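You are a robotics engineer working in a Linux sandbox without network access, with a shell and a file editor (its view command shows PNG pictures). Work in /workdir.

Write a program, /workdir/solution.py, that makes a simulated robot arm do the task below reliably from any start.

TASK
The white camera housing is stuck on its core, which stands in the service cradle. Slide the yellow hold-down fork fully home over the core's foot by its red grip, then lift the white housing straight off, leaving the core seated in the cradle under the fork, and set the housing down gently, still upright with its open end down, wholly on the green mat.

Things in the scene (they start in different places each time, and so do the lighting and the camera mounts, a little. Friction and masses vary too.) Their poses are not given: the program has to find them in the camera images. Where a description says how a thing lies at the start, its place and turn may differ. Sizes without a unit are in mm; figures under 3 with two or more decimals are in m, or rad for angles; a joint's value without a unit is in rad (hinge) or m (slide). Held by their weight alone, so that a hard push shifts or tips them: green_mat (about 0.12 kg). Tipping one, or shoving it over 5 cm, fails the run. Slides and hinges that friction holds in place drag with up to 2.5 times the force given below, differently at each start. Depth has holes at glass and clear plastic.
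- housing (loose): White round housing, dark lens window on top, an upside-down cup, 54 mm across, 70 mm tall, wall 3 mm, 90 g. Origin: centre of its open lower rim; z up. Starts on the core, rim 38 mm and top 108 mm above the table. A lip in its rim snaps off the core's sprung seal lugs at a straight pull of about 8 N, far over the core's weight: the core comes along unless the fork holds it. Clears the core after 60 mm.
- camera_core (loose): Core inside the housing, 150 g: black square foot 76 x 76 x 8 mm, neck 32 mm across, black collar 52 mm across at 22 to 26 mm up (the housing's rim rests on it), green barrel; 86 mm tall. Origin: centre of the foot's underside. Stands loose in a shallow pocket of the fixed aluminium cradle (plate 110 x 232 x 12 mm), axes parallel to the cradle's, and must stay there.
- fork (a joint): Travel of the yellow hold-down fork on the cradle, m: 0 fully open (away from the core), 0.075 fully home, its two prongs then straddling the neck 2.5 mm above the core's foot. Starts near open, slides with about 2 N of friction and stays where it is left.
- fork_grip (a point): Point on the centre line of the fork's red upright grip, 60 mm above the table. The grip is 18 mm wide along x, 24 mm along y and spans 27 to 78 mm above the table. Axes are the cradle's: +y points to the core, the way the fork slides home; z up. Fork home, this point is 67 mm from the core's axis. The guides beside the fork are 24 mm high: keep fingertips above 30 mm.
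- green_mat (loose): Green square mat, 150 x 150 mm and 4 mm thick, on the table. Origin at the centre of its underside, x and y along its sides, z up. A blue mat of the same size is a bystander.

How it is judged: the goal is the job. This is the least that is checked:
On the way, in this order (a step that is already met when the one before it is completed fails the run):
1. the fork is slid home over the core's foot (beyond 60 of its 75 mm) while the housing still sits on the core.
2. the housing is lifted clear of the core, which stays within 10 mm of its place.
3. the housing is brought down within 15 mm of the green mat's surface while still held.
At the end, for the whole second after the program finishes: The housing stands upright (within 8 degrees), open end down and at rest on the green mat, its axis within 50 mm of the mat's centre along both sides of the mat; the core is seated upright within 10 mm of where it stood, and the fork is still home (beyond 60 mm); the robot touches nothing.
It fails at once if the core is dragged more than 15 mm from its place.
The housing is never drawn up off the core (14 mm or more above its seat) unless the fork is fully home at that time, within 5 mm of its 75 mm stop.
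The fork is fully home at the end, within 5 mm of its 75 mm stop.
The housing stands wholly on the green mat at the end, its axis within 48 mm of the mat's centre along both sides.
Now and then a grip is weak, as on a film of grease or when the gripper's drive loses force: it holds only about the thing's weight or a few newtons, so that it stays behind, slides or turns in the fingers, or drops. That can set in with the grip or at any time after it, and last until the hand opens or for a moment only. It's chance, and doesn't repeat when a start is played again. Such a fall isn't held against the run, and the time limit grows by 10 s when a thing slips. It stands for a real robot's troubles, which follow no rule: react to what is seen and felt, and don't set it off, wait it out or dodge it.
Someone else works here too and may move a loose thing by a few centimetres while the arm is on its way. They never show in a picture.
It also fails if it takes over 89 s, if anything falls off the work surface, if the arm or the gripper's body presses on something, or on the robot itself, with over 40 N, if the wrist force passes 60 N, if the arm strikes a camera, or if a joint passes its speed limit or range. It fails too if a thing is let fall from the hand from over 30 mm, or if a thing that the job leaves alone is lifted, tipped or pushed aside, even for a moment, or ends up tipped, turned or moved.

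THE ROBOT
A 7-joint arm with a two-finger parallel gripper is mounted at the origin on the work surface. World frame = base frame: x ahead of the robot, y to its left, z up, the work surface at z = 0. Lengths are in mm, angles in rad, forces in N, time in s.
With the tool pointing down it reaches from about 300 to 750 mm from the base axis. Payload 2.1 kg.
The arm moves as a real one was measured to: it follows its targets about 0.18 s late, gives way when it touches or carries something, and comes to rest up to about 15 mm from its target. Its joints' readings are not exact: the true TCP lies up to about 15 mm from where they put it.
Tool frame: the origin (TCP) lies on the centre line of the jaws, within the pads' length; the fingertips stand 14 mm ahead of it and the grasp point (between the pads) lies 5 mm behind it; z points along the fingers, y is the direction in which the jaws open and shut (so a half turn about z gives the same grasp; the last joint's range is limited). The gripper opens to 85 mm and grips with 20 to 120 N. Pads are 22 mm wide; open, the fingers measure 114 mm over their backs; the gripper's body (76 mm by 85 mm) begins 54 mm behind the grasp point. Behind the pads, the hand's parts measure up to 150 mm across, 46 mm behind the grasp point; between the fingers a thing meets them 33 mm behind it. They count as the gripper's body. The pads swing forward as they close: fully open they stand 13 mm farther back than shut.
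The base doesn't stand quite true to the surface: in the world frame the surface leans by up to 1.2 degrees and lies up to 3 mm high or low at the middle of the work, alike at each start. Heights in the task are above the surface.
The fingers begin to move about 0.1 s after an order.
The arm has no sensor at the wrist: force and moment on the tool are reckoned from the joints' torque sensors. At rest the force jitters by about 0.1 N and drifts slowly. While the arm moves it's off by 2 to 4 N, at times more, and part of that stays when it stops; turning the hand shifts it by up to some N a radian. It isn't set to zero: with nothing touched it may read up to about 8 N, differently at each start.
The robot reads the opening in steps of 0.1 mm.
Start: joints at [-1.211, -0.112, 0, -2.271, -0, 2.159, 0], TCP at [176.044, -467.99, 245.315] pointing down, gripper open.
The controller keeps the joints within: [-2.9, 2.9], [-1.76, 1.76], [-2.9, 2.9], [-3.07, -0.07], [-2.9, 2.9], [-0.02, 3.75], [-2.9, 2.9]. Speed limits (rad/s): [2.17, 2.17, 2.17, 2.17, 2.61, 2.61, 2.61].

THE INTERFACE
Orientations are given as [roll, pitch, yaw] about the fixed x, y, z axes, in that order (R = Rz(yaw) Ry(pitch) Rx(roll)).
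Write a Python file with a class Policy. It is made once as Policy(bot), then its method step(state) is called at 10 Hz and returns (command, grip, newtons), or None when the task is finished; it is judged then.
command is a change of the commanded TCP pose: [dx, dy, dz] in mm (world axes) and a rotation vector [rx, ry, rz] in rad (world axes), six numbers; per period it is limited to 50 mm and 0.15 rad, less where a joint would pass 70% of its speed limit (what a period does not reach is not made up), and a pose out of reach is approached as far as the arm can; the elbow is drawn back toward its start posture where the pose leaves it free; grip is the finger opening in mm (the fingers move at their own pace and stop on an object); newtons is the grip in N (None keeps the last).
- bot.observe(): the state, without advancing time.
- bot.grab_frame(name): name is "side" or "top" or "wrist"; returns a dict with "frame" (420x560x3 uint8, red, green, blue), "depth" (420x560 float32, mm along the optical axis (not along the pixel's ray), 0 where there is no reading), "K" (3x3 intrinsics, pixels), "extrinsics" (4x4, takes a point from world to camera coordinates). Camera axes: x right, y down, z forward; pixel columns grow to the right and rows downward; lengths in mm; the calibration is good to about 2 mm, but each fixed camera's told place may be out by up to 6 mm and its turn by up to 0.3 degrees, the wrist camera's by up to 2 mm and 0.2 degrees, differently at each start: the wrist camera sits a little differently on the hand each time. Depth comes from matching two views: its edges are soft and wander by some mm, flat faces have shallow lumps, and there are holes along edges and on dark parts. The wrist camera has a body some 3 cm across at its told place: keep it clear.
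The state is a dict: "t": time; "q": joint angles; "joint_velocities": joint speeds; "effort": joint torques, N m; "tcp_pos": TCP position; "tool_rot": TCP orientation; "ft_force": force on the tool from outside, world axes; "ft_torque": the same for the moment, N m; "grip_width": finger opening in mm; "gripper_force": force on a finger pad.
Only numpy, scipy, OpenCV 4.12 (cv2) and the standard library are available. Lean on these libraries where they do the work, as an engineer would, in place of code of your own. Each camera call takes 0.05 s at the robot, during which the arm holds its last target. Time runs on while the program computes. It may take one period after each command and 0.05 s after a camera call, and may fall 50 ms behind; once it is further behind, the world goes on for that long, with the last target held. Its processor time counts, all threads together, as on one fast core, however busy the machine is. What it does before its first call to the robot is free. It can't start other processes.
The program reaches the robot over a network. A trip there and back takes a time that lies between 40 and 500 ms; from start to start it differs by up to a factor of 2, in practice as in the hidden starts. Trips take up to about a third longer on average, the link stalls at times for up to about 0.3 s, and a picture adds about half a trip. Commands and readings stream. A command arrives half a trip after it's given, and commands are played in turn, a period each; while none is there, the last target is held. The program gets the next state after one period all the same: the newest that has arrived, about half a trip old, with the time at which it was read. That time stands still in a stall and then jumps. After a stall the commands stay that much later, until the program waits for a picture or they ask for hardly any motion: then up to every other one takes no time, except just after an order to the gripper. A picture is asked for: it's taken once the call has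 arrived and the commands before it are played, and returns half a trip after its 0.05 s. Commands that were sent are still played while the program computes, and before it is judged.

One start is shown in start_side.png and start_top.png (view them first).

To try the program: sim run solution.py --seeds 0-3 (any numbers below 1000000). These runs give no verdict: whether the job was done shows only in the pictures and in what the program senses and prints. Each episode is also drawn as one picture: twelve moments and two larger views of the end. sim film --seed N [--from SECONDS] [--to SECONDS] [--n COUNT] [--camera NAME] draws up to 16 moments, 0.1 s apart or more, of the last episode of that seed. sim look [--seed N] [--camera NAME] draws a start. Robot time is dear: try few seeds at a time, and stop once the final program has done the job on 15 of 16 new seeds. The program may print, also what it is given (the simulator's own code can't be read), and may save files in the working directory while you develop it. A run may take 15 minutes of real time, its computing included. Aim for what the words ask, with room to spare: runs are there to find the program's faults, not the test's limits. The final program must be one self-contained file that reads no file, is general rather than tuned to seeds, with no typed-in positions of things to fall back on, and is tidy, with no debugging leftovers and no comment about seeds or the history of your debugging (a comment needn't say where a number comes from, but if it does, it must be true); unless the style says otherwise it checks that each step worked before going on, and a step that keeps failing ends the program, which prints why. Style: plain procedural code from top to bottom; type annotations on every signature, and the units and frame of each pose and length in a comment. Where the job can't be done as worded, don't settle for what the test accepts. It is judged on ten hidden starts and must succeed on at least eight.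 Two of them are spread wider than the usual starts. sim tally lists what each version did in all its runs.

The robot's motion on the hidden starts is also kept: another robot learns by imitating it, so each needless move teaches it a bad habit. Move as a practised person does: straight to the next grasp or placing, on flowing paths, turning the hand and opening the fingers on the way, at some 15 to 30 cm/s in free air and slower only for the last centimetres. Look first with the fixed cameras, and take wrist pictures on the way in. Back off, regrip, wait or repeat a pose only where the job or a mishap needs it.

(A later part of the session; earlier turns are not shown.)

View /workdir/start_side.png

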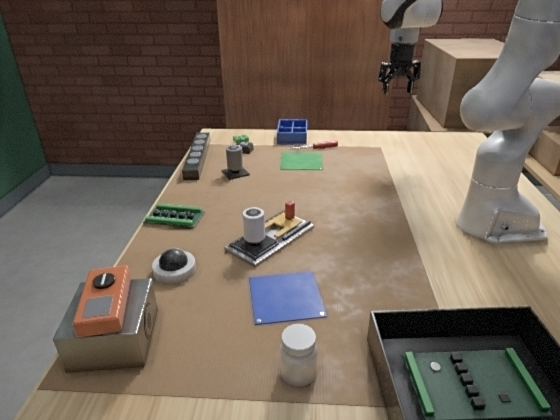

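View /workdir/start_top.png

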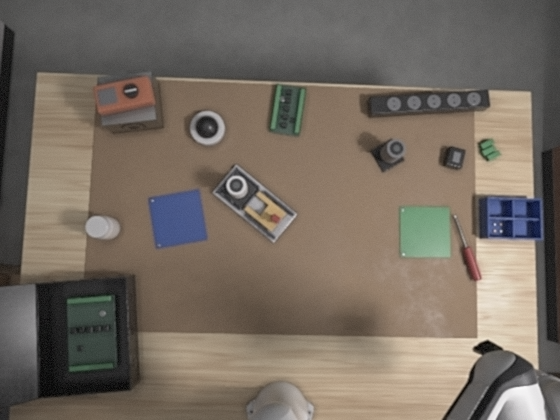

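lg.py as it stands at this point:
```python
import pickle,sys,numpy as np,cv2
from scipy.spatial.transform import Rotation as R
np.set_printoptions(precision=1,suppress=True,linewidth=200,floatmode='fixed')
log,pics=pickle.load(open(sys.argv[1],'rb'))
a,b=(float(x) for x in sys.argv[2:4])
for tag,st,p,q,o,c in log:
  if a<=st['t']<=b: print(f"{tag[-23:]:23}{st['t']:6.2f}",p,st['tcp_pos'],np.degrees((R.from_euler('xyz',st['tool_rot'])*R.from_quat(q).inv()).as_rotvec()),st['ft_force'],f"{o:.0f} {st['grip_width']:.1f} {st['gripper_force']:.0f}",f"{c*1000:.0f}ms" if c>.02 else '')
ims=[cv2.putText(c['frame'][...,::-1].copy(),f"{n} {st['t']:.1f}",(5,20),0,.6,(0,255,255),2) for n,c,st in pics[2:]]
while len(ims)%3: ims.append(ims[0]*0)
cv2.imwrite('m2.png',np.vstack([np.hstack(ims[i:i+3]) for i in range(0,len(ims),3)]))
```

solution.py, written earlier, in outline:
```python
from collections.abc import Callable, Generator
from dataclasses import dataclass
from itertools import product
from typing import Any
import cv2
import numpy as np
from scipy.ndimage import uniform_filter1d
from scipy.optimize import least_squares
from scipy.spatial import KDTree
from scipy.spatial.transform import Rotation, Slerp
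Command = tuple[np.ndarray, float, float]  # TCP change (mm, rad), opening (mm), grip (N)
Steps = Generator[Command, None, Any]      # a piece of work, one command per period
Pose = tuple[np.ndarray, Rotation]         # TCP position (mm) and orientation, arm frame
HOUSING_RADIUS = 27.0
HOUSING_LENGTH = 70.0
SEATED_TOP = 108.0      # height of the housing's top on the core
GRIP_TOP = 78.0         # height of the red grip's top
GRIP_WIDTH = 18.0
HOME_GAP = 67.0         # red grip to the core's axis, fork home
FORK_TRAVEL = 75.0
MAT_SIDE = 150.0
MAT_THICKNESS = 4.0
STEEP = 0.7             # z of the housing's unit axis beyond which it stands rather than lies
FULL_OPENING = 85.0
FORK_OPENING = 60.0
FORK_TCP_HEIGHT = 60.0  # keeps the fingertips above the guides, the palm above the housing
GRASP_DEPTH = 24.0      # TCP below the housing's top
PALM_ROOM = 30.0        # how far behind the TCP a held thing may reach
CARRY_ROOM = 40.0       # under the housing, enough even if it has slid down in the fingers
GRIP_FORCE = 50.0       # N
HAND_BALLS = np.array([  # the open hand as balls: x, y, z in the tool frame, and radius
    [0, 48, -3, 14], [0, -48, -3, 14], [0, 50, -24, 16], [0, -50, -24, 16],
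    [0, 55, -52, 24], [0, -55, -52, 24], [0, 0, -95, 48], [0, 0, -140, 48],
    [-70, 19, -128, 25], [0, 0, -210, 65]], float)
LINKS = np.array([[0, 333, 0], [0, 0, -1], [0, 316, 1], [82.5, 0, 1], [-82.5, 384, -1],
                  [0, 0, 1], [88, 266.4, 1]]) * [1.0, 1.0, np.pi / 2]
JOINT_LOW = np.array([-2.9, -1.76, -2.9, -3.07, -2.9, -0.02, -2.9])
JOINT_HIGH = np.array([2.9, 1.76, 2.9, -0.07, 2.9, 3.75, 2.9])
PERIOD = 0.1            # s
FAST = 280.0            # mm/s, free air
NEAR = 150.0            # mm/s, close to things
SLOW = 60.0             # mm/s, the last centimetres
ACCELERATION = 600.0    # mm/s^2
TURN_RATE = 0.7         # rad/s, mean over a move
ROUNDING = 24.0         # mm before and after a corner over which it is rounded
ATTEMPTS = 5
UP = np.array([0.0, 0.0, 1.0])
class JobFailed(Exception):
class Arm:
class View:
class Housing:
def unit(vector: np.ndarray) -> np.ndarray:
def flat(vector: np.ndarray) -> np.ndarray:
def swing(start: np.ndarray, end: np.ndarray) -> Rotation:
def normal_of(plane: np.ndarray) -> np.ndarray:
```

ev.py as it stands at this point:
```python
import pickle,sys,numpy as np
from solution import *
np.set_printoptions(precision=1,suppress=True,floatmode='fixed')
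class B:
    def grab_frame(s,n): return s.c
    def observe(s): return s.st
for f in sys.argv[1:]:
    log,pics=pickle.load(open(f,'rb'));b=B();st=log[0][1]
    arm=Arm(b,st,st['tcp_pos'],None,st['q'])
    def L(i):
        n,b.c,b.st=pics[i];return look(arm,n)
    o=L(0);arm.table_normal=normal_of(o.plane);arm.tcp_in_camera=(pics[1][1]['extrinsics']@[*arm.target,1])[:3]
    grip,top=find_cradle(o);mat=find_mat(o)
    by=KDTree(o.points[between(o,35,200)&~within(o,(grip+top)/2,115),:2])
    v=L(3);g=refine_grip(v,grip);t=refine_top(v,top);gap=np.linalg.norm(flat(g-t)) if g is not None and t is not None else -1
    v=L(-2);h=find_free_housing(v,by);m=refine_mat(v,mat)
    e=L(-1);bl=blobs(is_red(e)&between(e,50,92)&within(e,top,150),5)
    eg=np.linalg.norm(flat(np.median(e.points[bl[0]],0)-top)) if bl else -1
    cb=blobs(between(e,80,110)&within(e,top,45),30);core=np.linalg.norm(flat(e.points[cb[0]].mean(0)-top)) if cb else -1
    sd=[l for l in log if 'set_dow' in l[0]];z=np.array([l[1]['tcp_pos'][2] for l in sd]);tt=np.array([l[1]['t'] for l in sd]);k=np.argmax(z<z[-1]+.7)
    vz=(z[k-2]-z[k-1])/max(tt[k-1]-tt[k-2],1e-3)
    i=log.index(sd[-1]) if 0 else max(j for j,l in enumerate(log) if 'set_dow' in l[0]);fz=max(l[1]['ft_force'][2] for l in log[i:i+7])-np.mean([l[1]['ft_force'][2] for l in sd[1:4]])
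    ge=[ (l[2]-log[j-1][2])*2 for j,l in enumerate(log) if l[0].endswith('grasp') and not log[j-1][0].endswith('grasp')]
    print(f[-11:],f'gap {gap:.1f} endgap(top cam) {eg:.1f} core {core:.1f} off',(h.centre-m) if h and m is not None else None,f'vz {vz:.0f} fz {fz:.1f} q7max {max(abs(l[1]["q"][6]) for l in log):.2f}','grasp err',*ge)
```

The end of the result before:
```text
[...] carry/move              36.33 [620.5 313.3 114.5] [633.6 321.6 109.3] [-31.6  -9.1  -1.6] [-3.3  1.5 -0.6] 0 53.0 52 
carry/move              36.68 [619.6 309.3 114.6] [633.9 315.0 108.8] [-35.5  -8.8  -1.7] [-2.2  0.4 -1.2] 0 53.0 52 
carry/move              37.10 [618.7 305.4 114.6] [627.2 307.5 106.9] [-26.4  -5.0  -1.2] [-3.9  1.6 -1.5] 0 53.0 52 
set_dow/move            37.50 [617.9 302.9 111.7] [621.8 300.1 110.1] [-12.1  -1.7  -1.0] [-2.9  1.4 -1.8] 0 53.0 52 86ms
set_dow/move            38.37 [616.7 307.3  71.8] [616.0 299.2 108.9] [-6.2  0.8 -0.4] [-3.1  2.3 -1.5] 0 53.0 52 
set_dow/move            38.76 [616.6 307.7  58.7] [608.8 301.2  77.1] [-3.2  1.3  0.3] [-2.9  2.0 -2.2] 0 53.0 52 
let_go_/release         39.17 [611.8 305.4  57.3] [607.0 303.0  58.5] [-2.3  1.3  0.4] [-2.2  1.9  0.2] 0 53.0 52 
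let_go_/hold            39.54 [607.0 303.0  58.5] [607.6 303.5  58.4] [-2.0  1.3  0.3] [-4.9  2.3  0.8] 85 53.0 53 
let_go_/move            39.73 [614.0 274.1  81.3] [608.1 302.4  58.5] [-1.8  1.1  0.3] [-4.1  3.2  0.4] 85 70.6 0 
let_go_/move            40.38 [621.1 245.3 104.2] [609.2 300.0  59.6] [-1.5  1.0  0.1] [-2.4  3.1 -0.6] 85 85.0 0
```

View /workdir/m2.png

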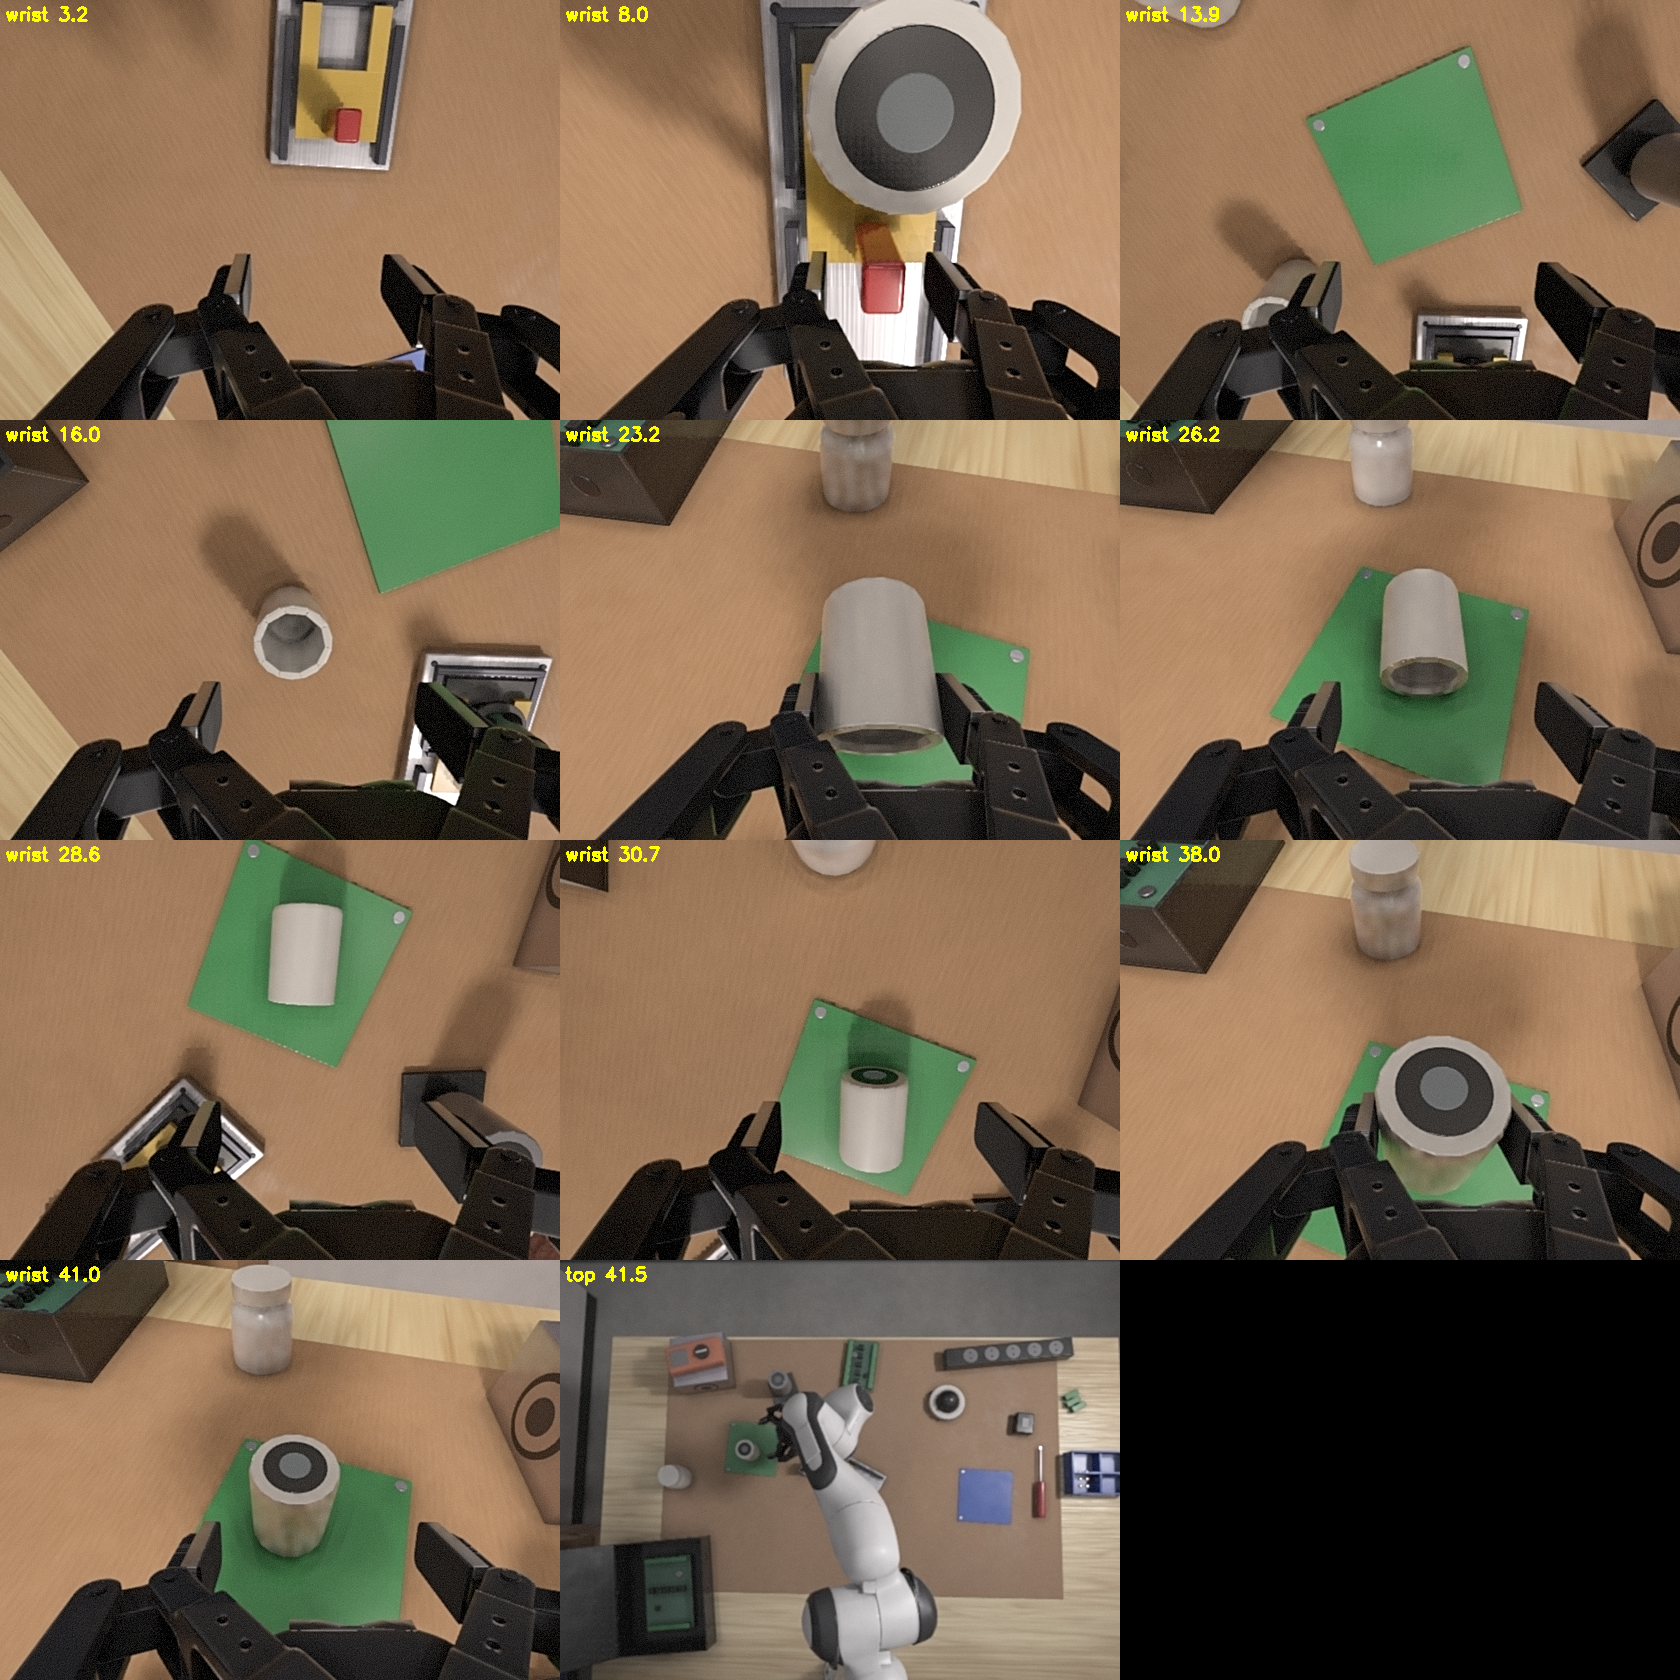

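```bash
cd /workdir; sed -i "s/sd=\[l for l in log if 'set_dow' in l\[0\]\];/sd=[l for l in log[-60:] if 'set_dow' in l[0]];/" ev.py; python3 ev.py d/r179921702* d/r179921700* d/r179921696* d/r179921701*; python3 lg.py d/r1799217021.901.pkl 26 31 ; cat > dbg.py <<'E'
import pickle,sys,numpy as np
from solution import *
np.set_printoptions(precision=2,suppress=True)
class B:
    def grab_frame(s,n): return s.c
    def observe(s): return s.st
log,pics=pickle.load(open(sys.argv[1],'rb'));b=B();st=log[0][1]
arm=Arm(b,st,st['tcp_pos'],None,st['q'])
def L(i):
    n,b.c,b.st=pics[i];return look(arm,n)
o=L(0);arm.table_normal=normal_of(o.plane);arm.tcp_in_camera=(pics[1][1]['extrinsics']@[*arm.target,1])[:3]
grip,top=find_cradle(o);mat=find_mat(o)
by=KDTree(o.points[between(o,35,200)&~within(o,(grip+top)/2,115),:2])
for i in range(4,len(pics)):
    v=L(i);h=find_free_housing(v,by);print(pics[i][0],b.st['t'],v.tcp,h,h and tell_ends(v,h),refine_mat(v,mat))
E
python3 dbg.py d/r1799217021.901.pkl
```

View /workdir/m2.png

```text
021.901.pkl gap 66.6 endgap(top cam) 68.1 core 5.0 off [-5.6  0.4 34.2] vz 17 fz 3.1 q7max 2.31 grasp err [ 0.6 -1.9 -1.8] [2.6 2.2 3.0] [ 5.2 -4.3  0.6] [11.6 -6.5 -4.4]
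008.455.pkl gap 66.3 endgap(top cam) 68.0 core 3.0 off [ 3.4 -3.0 34.0] vz 14 fz 5.0 q7max 2.51 grasp err [-0.8 -4.2 -1.8] [ 6.7 -0.5 -2.6] [ 0.0 -0.9 -3.0]
966.079.pkl gap 66.2 endgap(top cam) 68.8 core 2.9 off [-9.8  5.8 27.3] vz 99 fz 4.0 q7max 1.57 grasp err [-0.1  0.2 -2.0] [-7.0  1.9  3.5] [11.1 -1.3 -2.0]
010.416.pkl gap 66.2 endgap(top cam) -1.0 core -1.0 off [-9.7  4.0 32.9] vz 57 fz 3.3 q7max 2.61 grasp err [-0.3 -2.2 -2.7] [ 5.9  1.4 -1.7] [ 1.4 -3.6 -1.5] [-1.3 -4.5  3.0]
set_dow/move            26.04 [ 542.0 -425.7   54.7] [ 545.6 -420.8  100.8] [ 3.7  0.0 -1.0] [ 1.2 -5.5 -3.2] 0 52.6 52 
set_dow/move            26.14 [ 541.5 -425.6   51.6] [ 544.4 -420.0   97.1] [ 3.6 -0.2 -0.8] [ 1.5 -5.2 -2.7] 0 52.6 52 
set_dow/move            26.22 [ 541.2 -425.5   48.5] [ 542.5 -419.5   92.2] [ 3.6 -0.4 -0.6] [ 1.9 -5.5 -3.3] 0 52.6 52 
set_dow/move            26.33 [ 540.9 -425.5   45.4] [ 538.2 -419.7   81.3] [ 3.5 -0.8 -0.4] [ 2.6 -5.1 -4.5] 0 52.6 52 
set_dow/move            26.42 [ 540.8 -425.5   42.7] [ 534.9 -420.0   72.3] [ 3.5 -1.1 -0.4] [ 1.7 -4.8 -4.2] 0 52.6 52 
set_dow/move            26.50 [ 540.8 -425.5   41.1] [ 532.0 -419.9   64.1] [ 3.6 -1.3 -0.5] [ 1.9 -5.0 -5.4] 0 52.6 52 
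set_dow                 26.60 [ 540.8 -425.5   40.7] [ 529.8 -419.4   56.9] [ 3.6 -1.4 -0.5] [ 1.3 -5.3 -4.2] 0 52.6 52 
set_dow                 26.73 [ 540.8 -425.5   40.3] [ 528.7 -418.7   52.0] [ 3.6 -1.5 -0.4] [ 1.6 -4.2 -3.5] 0 52.6 52 
set_dow                 26.79 [ 540.8 -425.5   39.9] [ 528.5 -418.4   50.5] [ 3.6 -1.4 -0.4] [ 1.7 -4.8 -4.0] 0 52.6 52 
set_dow                 26.88 [ 540.8 -425.5   39.5] [ 528.1 -418.2   48.7] [ 3.5 -1.4 -0.4] [ 1.7 -5.2 -3.4] 0 52.6 52 
set_dow                 26.96 [ 540.8 -425.5   39.1] [ 527.9 -418.0   47.2] [ 3.4 -1.3 -0.3] [ 0.2 -5.3 -3.5] 0 52.6 52 
set_dow                 27.07 [ 540.8 -425.5   38.7] [ 527.7 -417.5   45.2] [ 3.4 -1.3 -0.3] [ 1.0 -4.7 -4.7] 0 52.6 52 
set_dow                 27.16 [ 540.8 -425.5   38.3] [ 527.7 -417.1   44.0] [ 3.4 -1.3 -0.3] [ 1.6 -5.0 -4.6] 0 52.6 52 
set_dow                 27.28 [ 540.8 -425.5   37.9] [ 527.8 -416.8   43.1] [ 3.4 -1.2 -0.3] [ 0.9 -4.4 -3.5] 0 52.6 52 
set_dow                 27.42 [ 540.8 -425.5   37.5] [ 527.8 -416.8   42.8] [ 3.3 -1.2 -0.2] [ 1.0 -4.8 -3.1] 0 52.6 52 
set_dow                 27.51 [ 540.8 -425.5   37.1] [ 527.7 -416.8   42.6] [ 3.3 -1.3 -0.2] [ 1.5 -4.9 -3.5] 0 52.6 52 
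set_dow                 27.57 [ 540.8 -425.5   36.7] [ 527.7 -416.8   42.4] [ 3.3 -1.3 -0.2] [ 1.7 -4.8 -3.9] 0 52.6 52 
set_dow                 27.73 [ 540.8 -425.5   36.3] [ 527.5 -416.8   41.8] [ 3.3 -1.3 -0.2] [ 1.7 -4.0 -4.3] 0 52.6 52 
set_dow                 27.82 [ 540.8 -425.5   35.9] [ 527.5 -416.7   41.4] [ 3.3 -1.3 -0.2] [ 1.5 -3.3 -3.9] 0 52.6 52 
set_dow                 27.93 [ 540.8 -425.5   35.5] [ 527.4 -416.6   40.9] [ 3.3 -1.3 -0.2] [ 1.5 -4.1 -4.2] 0 52.6 52 
set_dow                 27.99 [ 540.8 -425.5   35.1] [ 527.4 -416.6   40.7] [ 3.3 -1.3 -0.2] [ 1.2 -4.2 -4.6] 0 52.6 52 
set_dow                 28.09 [ 540.8 -425.5   34.7] [ 527.4 -416.5   40.3] [ 3.3 -1.3 -0.2] [ 1.8 -4.6 -3.7] 0 52.6 52 
set_dow                 28.23 [ 540.8 -425.5   34.3] [ 527.4 -416.4   39.8] [ 3.3 -1.3 -0.2] [ 2.4 -4.2 -3.2] 0 52.6 52 
let_go_/release         28.25 [ 534.1 -420.9   37.1] [ 527.4 -416.3   39.8] [ 3.3 -1.3 -0.2] [ 2.6 -4.2 -3.1] 0 52.6 52 
let_go_/release         28.40 [ 527.4 -416.3   39.8] [ 527.3 -416.3   39.8] [ 3.3 -1.3 -0.2] [ 3.1 -4.6 -2.3] 85 52.6 52 
let_go_/release/hold    28.50 [ 527.4 -416.3   39.8] [ 527.4 -416.3   39.8] [ 3.3 -1.3 -0.2] [ 3.0 -4.0 -2.4] 85 52.6 52 
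let_go_/release/hold    28.63 [ 527.4 -416.3   39.8] [ 527.4 -416.3   39.7] [ 3.3 -1.4 -0.2] [ 2.8 -3.9 -2.5] 85 52.6 53 
let_go_/hold            28.73 [ 527.4 -416.3   39.8] [ 527.4 -416.3   39.7] [ 3.3 -1.4 -0.2] [ 2.4 -3.9 -1.9] 85 52.6 53 
let_go_/move            28.80 [ 525.7 -418.0   41.2] [ 527.1 -416.7   39.9] [ 3.3 -1.4 -0.2] [ 2.9 -3.3 -3.9] 85 52.6 52 
let_go_/move            28.90 [ 520.7 -422.6   45.1] [ 525.7 -416.9   39.9] [ 3.4 -1.6 -0.3] [ 2.8 -4.6 -2.1] 85 60.8 0 
let_go_/move            29.02 [ 512.6 -430.3   51.5] [ 522.7 -416.4   39.7] [ 3.6 -1.9 -0.4] [ 1.2 -4.2 -2.6] 85 78.2 0 
let_go_/move            29.12 [ 503.8 -438.7   58.5] [ 521.1 -416.4   39.5] [ 3.7 -2.1 -0.4] [ 2.0 -3.4 -2.9] 85 85.0 0 
let_go_/move            29.23 [ 495.0 -447.1   65.5] [ 520.5 -416.3   39.6] [ 3.8 -2.2 -0.5] [ 1.2 -5.0 -3.9] 85 85.0 0 
let_go_/move            29.32 [ 486.9 -454.8   71.9] [ 520.4 -416.6   40.1] [ 3.8 -2.2 -0.5] [ 1.5 -4.7 -3.0] 85 85.0 0 
let_go_/move            29.38 [ 481.9 -459.5   75.8] [ 520.1 -417.3   40.7] [ 3.7 -2.2 -0.5] [ 1.5 -4.6 -2.6] 85 85.0 0 
let_go_/move            29.38 [ 480.2 -461.1   77.2] [ 520.1 -417.3   40.7] [ 3.7 -2.2 -0.5] [ 1.5 -4.6 -2.6] 85 85.0 0 
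search_/move            29.57 [ 480.2 -461.1   80.0] [ 513.0 -426.5   46.7] [ 3.4 -2.7 -0.8] [ 2.2 -4.7 -2.7] 85 85.0 0 239ms
search_/move            30.13 [ 480.2 -461.1   86.3] [ 472.3 -456.8   77.9] [ 4.1 -4.6 -0.9] [ 1.4 -5.9 -3.0] 85 85.0 0 
search_/move            30.34 [ 480.2 -461.1   92.8] [ 471.9 -456.7   78.3] [ 5.8 -6.3 -0.9] [ 1.2 -5.2 -3.8] 85 85.0 0 
search_/move            30.49 [ 480.2 -461.1   99.3] [ 471.8 -456.7   78.3] [ 8.1 -8.8 -0.9] [ 1.2 -5.7 -4.0] 85 85.0 0 
search_/move            30.57 [ 480.2 -461.1  105.8] [ 471.8 -456.7   78.3] [ 10.9 -11.7  -1.0] [ 1.0 -5.4 -4.0] 85 85.0 0 
search_/move            30.69 [ 480.2 -461.1  112.3] [ 471.6 -457.0   78.9] [ 14.0 -15.1  -0.9] [ 1.1 -5.9 -4.4] 85 85.0 0 
search_/move            30.79 [ 480.2 -461.1  118.8] [ 471.4 -458.2   82.2] [ 17.1 -18.6  -0.6] [ 1.2 -6.4 -5.0] 85 85.0 0 
search_/move            30.88 [ 480.2 -461.1  125.3] [ 471.9 -459.8   87.6] [ 20.1 -21.9  -0.3] [ 1.5 -5.5 -3.6] 85 85.0 0 
search_/move            30.95 [ 480.2 -461.1  131.9] [ 472.9 -461.5   93.2] [ 22.8 -24.9  -0.2] [ 0.2 -5.2 -5.0] 85 85.0 0 
wrist 14.4833 [ 528.69 -232.58  206.44] Housing(centre=array([ 590.41, -110.33,   31.78]), axis=array([ 0.96, -0.27, -0.01])) None [ 543.29 -410.77    7.61]
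wrist 17.9333 [539.03 -92.84 148.07] Housing(centre=array([ 590.07, -109.08,   31.74]), axis=array([-0.96,  0.26,  0.01])) Housing(centre=array([ 590.07, -109.08,   31.74]), axis=array([ 0.96, -0.26, -0.01])) [ 543.64 -408.8     7.68]
wrist 25.4833 [ 541.9  -399.78  101.53] Housing(centre=array([ 546.47, -393.33,   55.42]), axis=array([ 0.  , -0.04,  1.  ])) None [ 537.03 -411.7     0.29]
wrist 30.1333 [ 478.27 -453.04   73.44] Housing(centre=array([ 530.95, -412.25,   26.17]), axis=array([ 0.01, -0.01,  1.  ])) None [ 535.06 -411.35   -2.65]
wrist 32.8917 [ 476.27 -459.51  181.29] Housing(centre=array([ 534.89, -416.26,   40.66]), axis=array([ 0.  , -0.02,  1.  ])) Housing(centre=array([ 534.89, -416.26,   40.66]), axis=array([ 0.  , -0.02,  1.  ])) [ 538.31 -415.99    6.28]
wrist 37.9083 [ 528.66 -415.12  106.71] Housing(centre=array([ 531.67, -411.52,   59.46]), axis=array([ 0.01, -0.01,  1.  ])) Housing(centre=array([ 531.67, -411.52,   59.46]), axis=array([ 0.01, -0.01,  1.  ])) [ 540.62 -414.36    6.95]
wrist 41.5417 [ 528.05 -417.71  122.91] Housing(centre=array([ 535.01, -413.92,   41.08]), axis=array([-0.01, -0.01,  1.  ])) Housing(centre=array([ 535.01, -413.92,   41.08]), axis=array([-0.01, -0.01,  1.  ])) [ 540.62 -414.36    6.87]
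top 42.0167 None None None None
```

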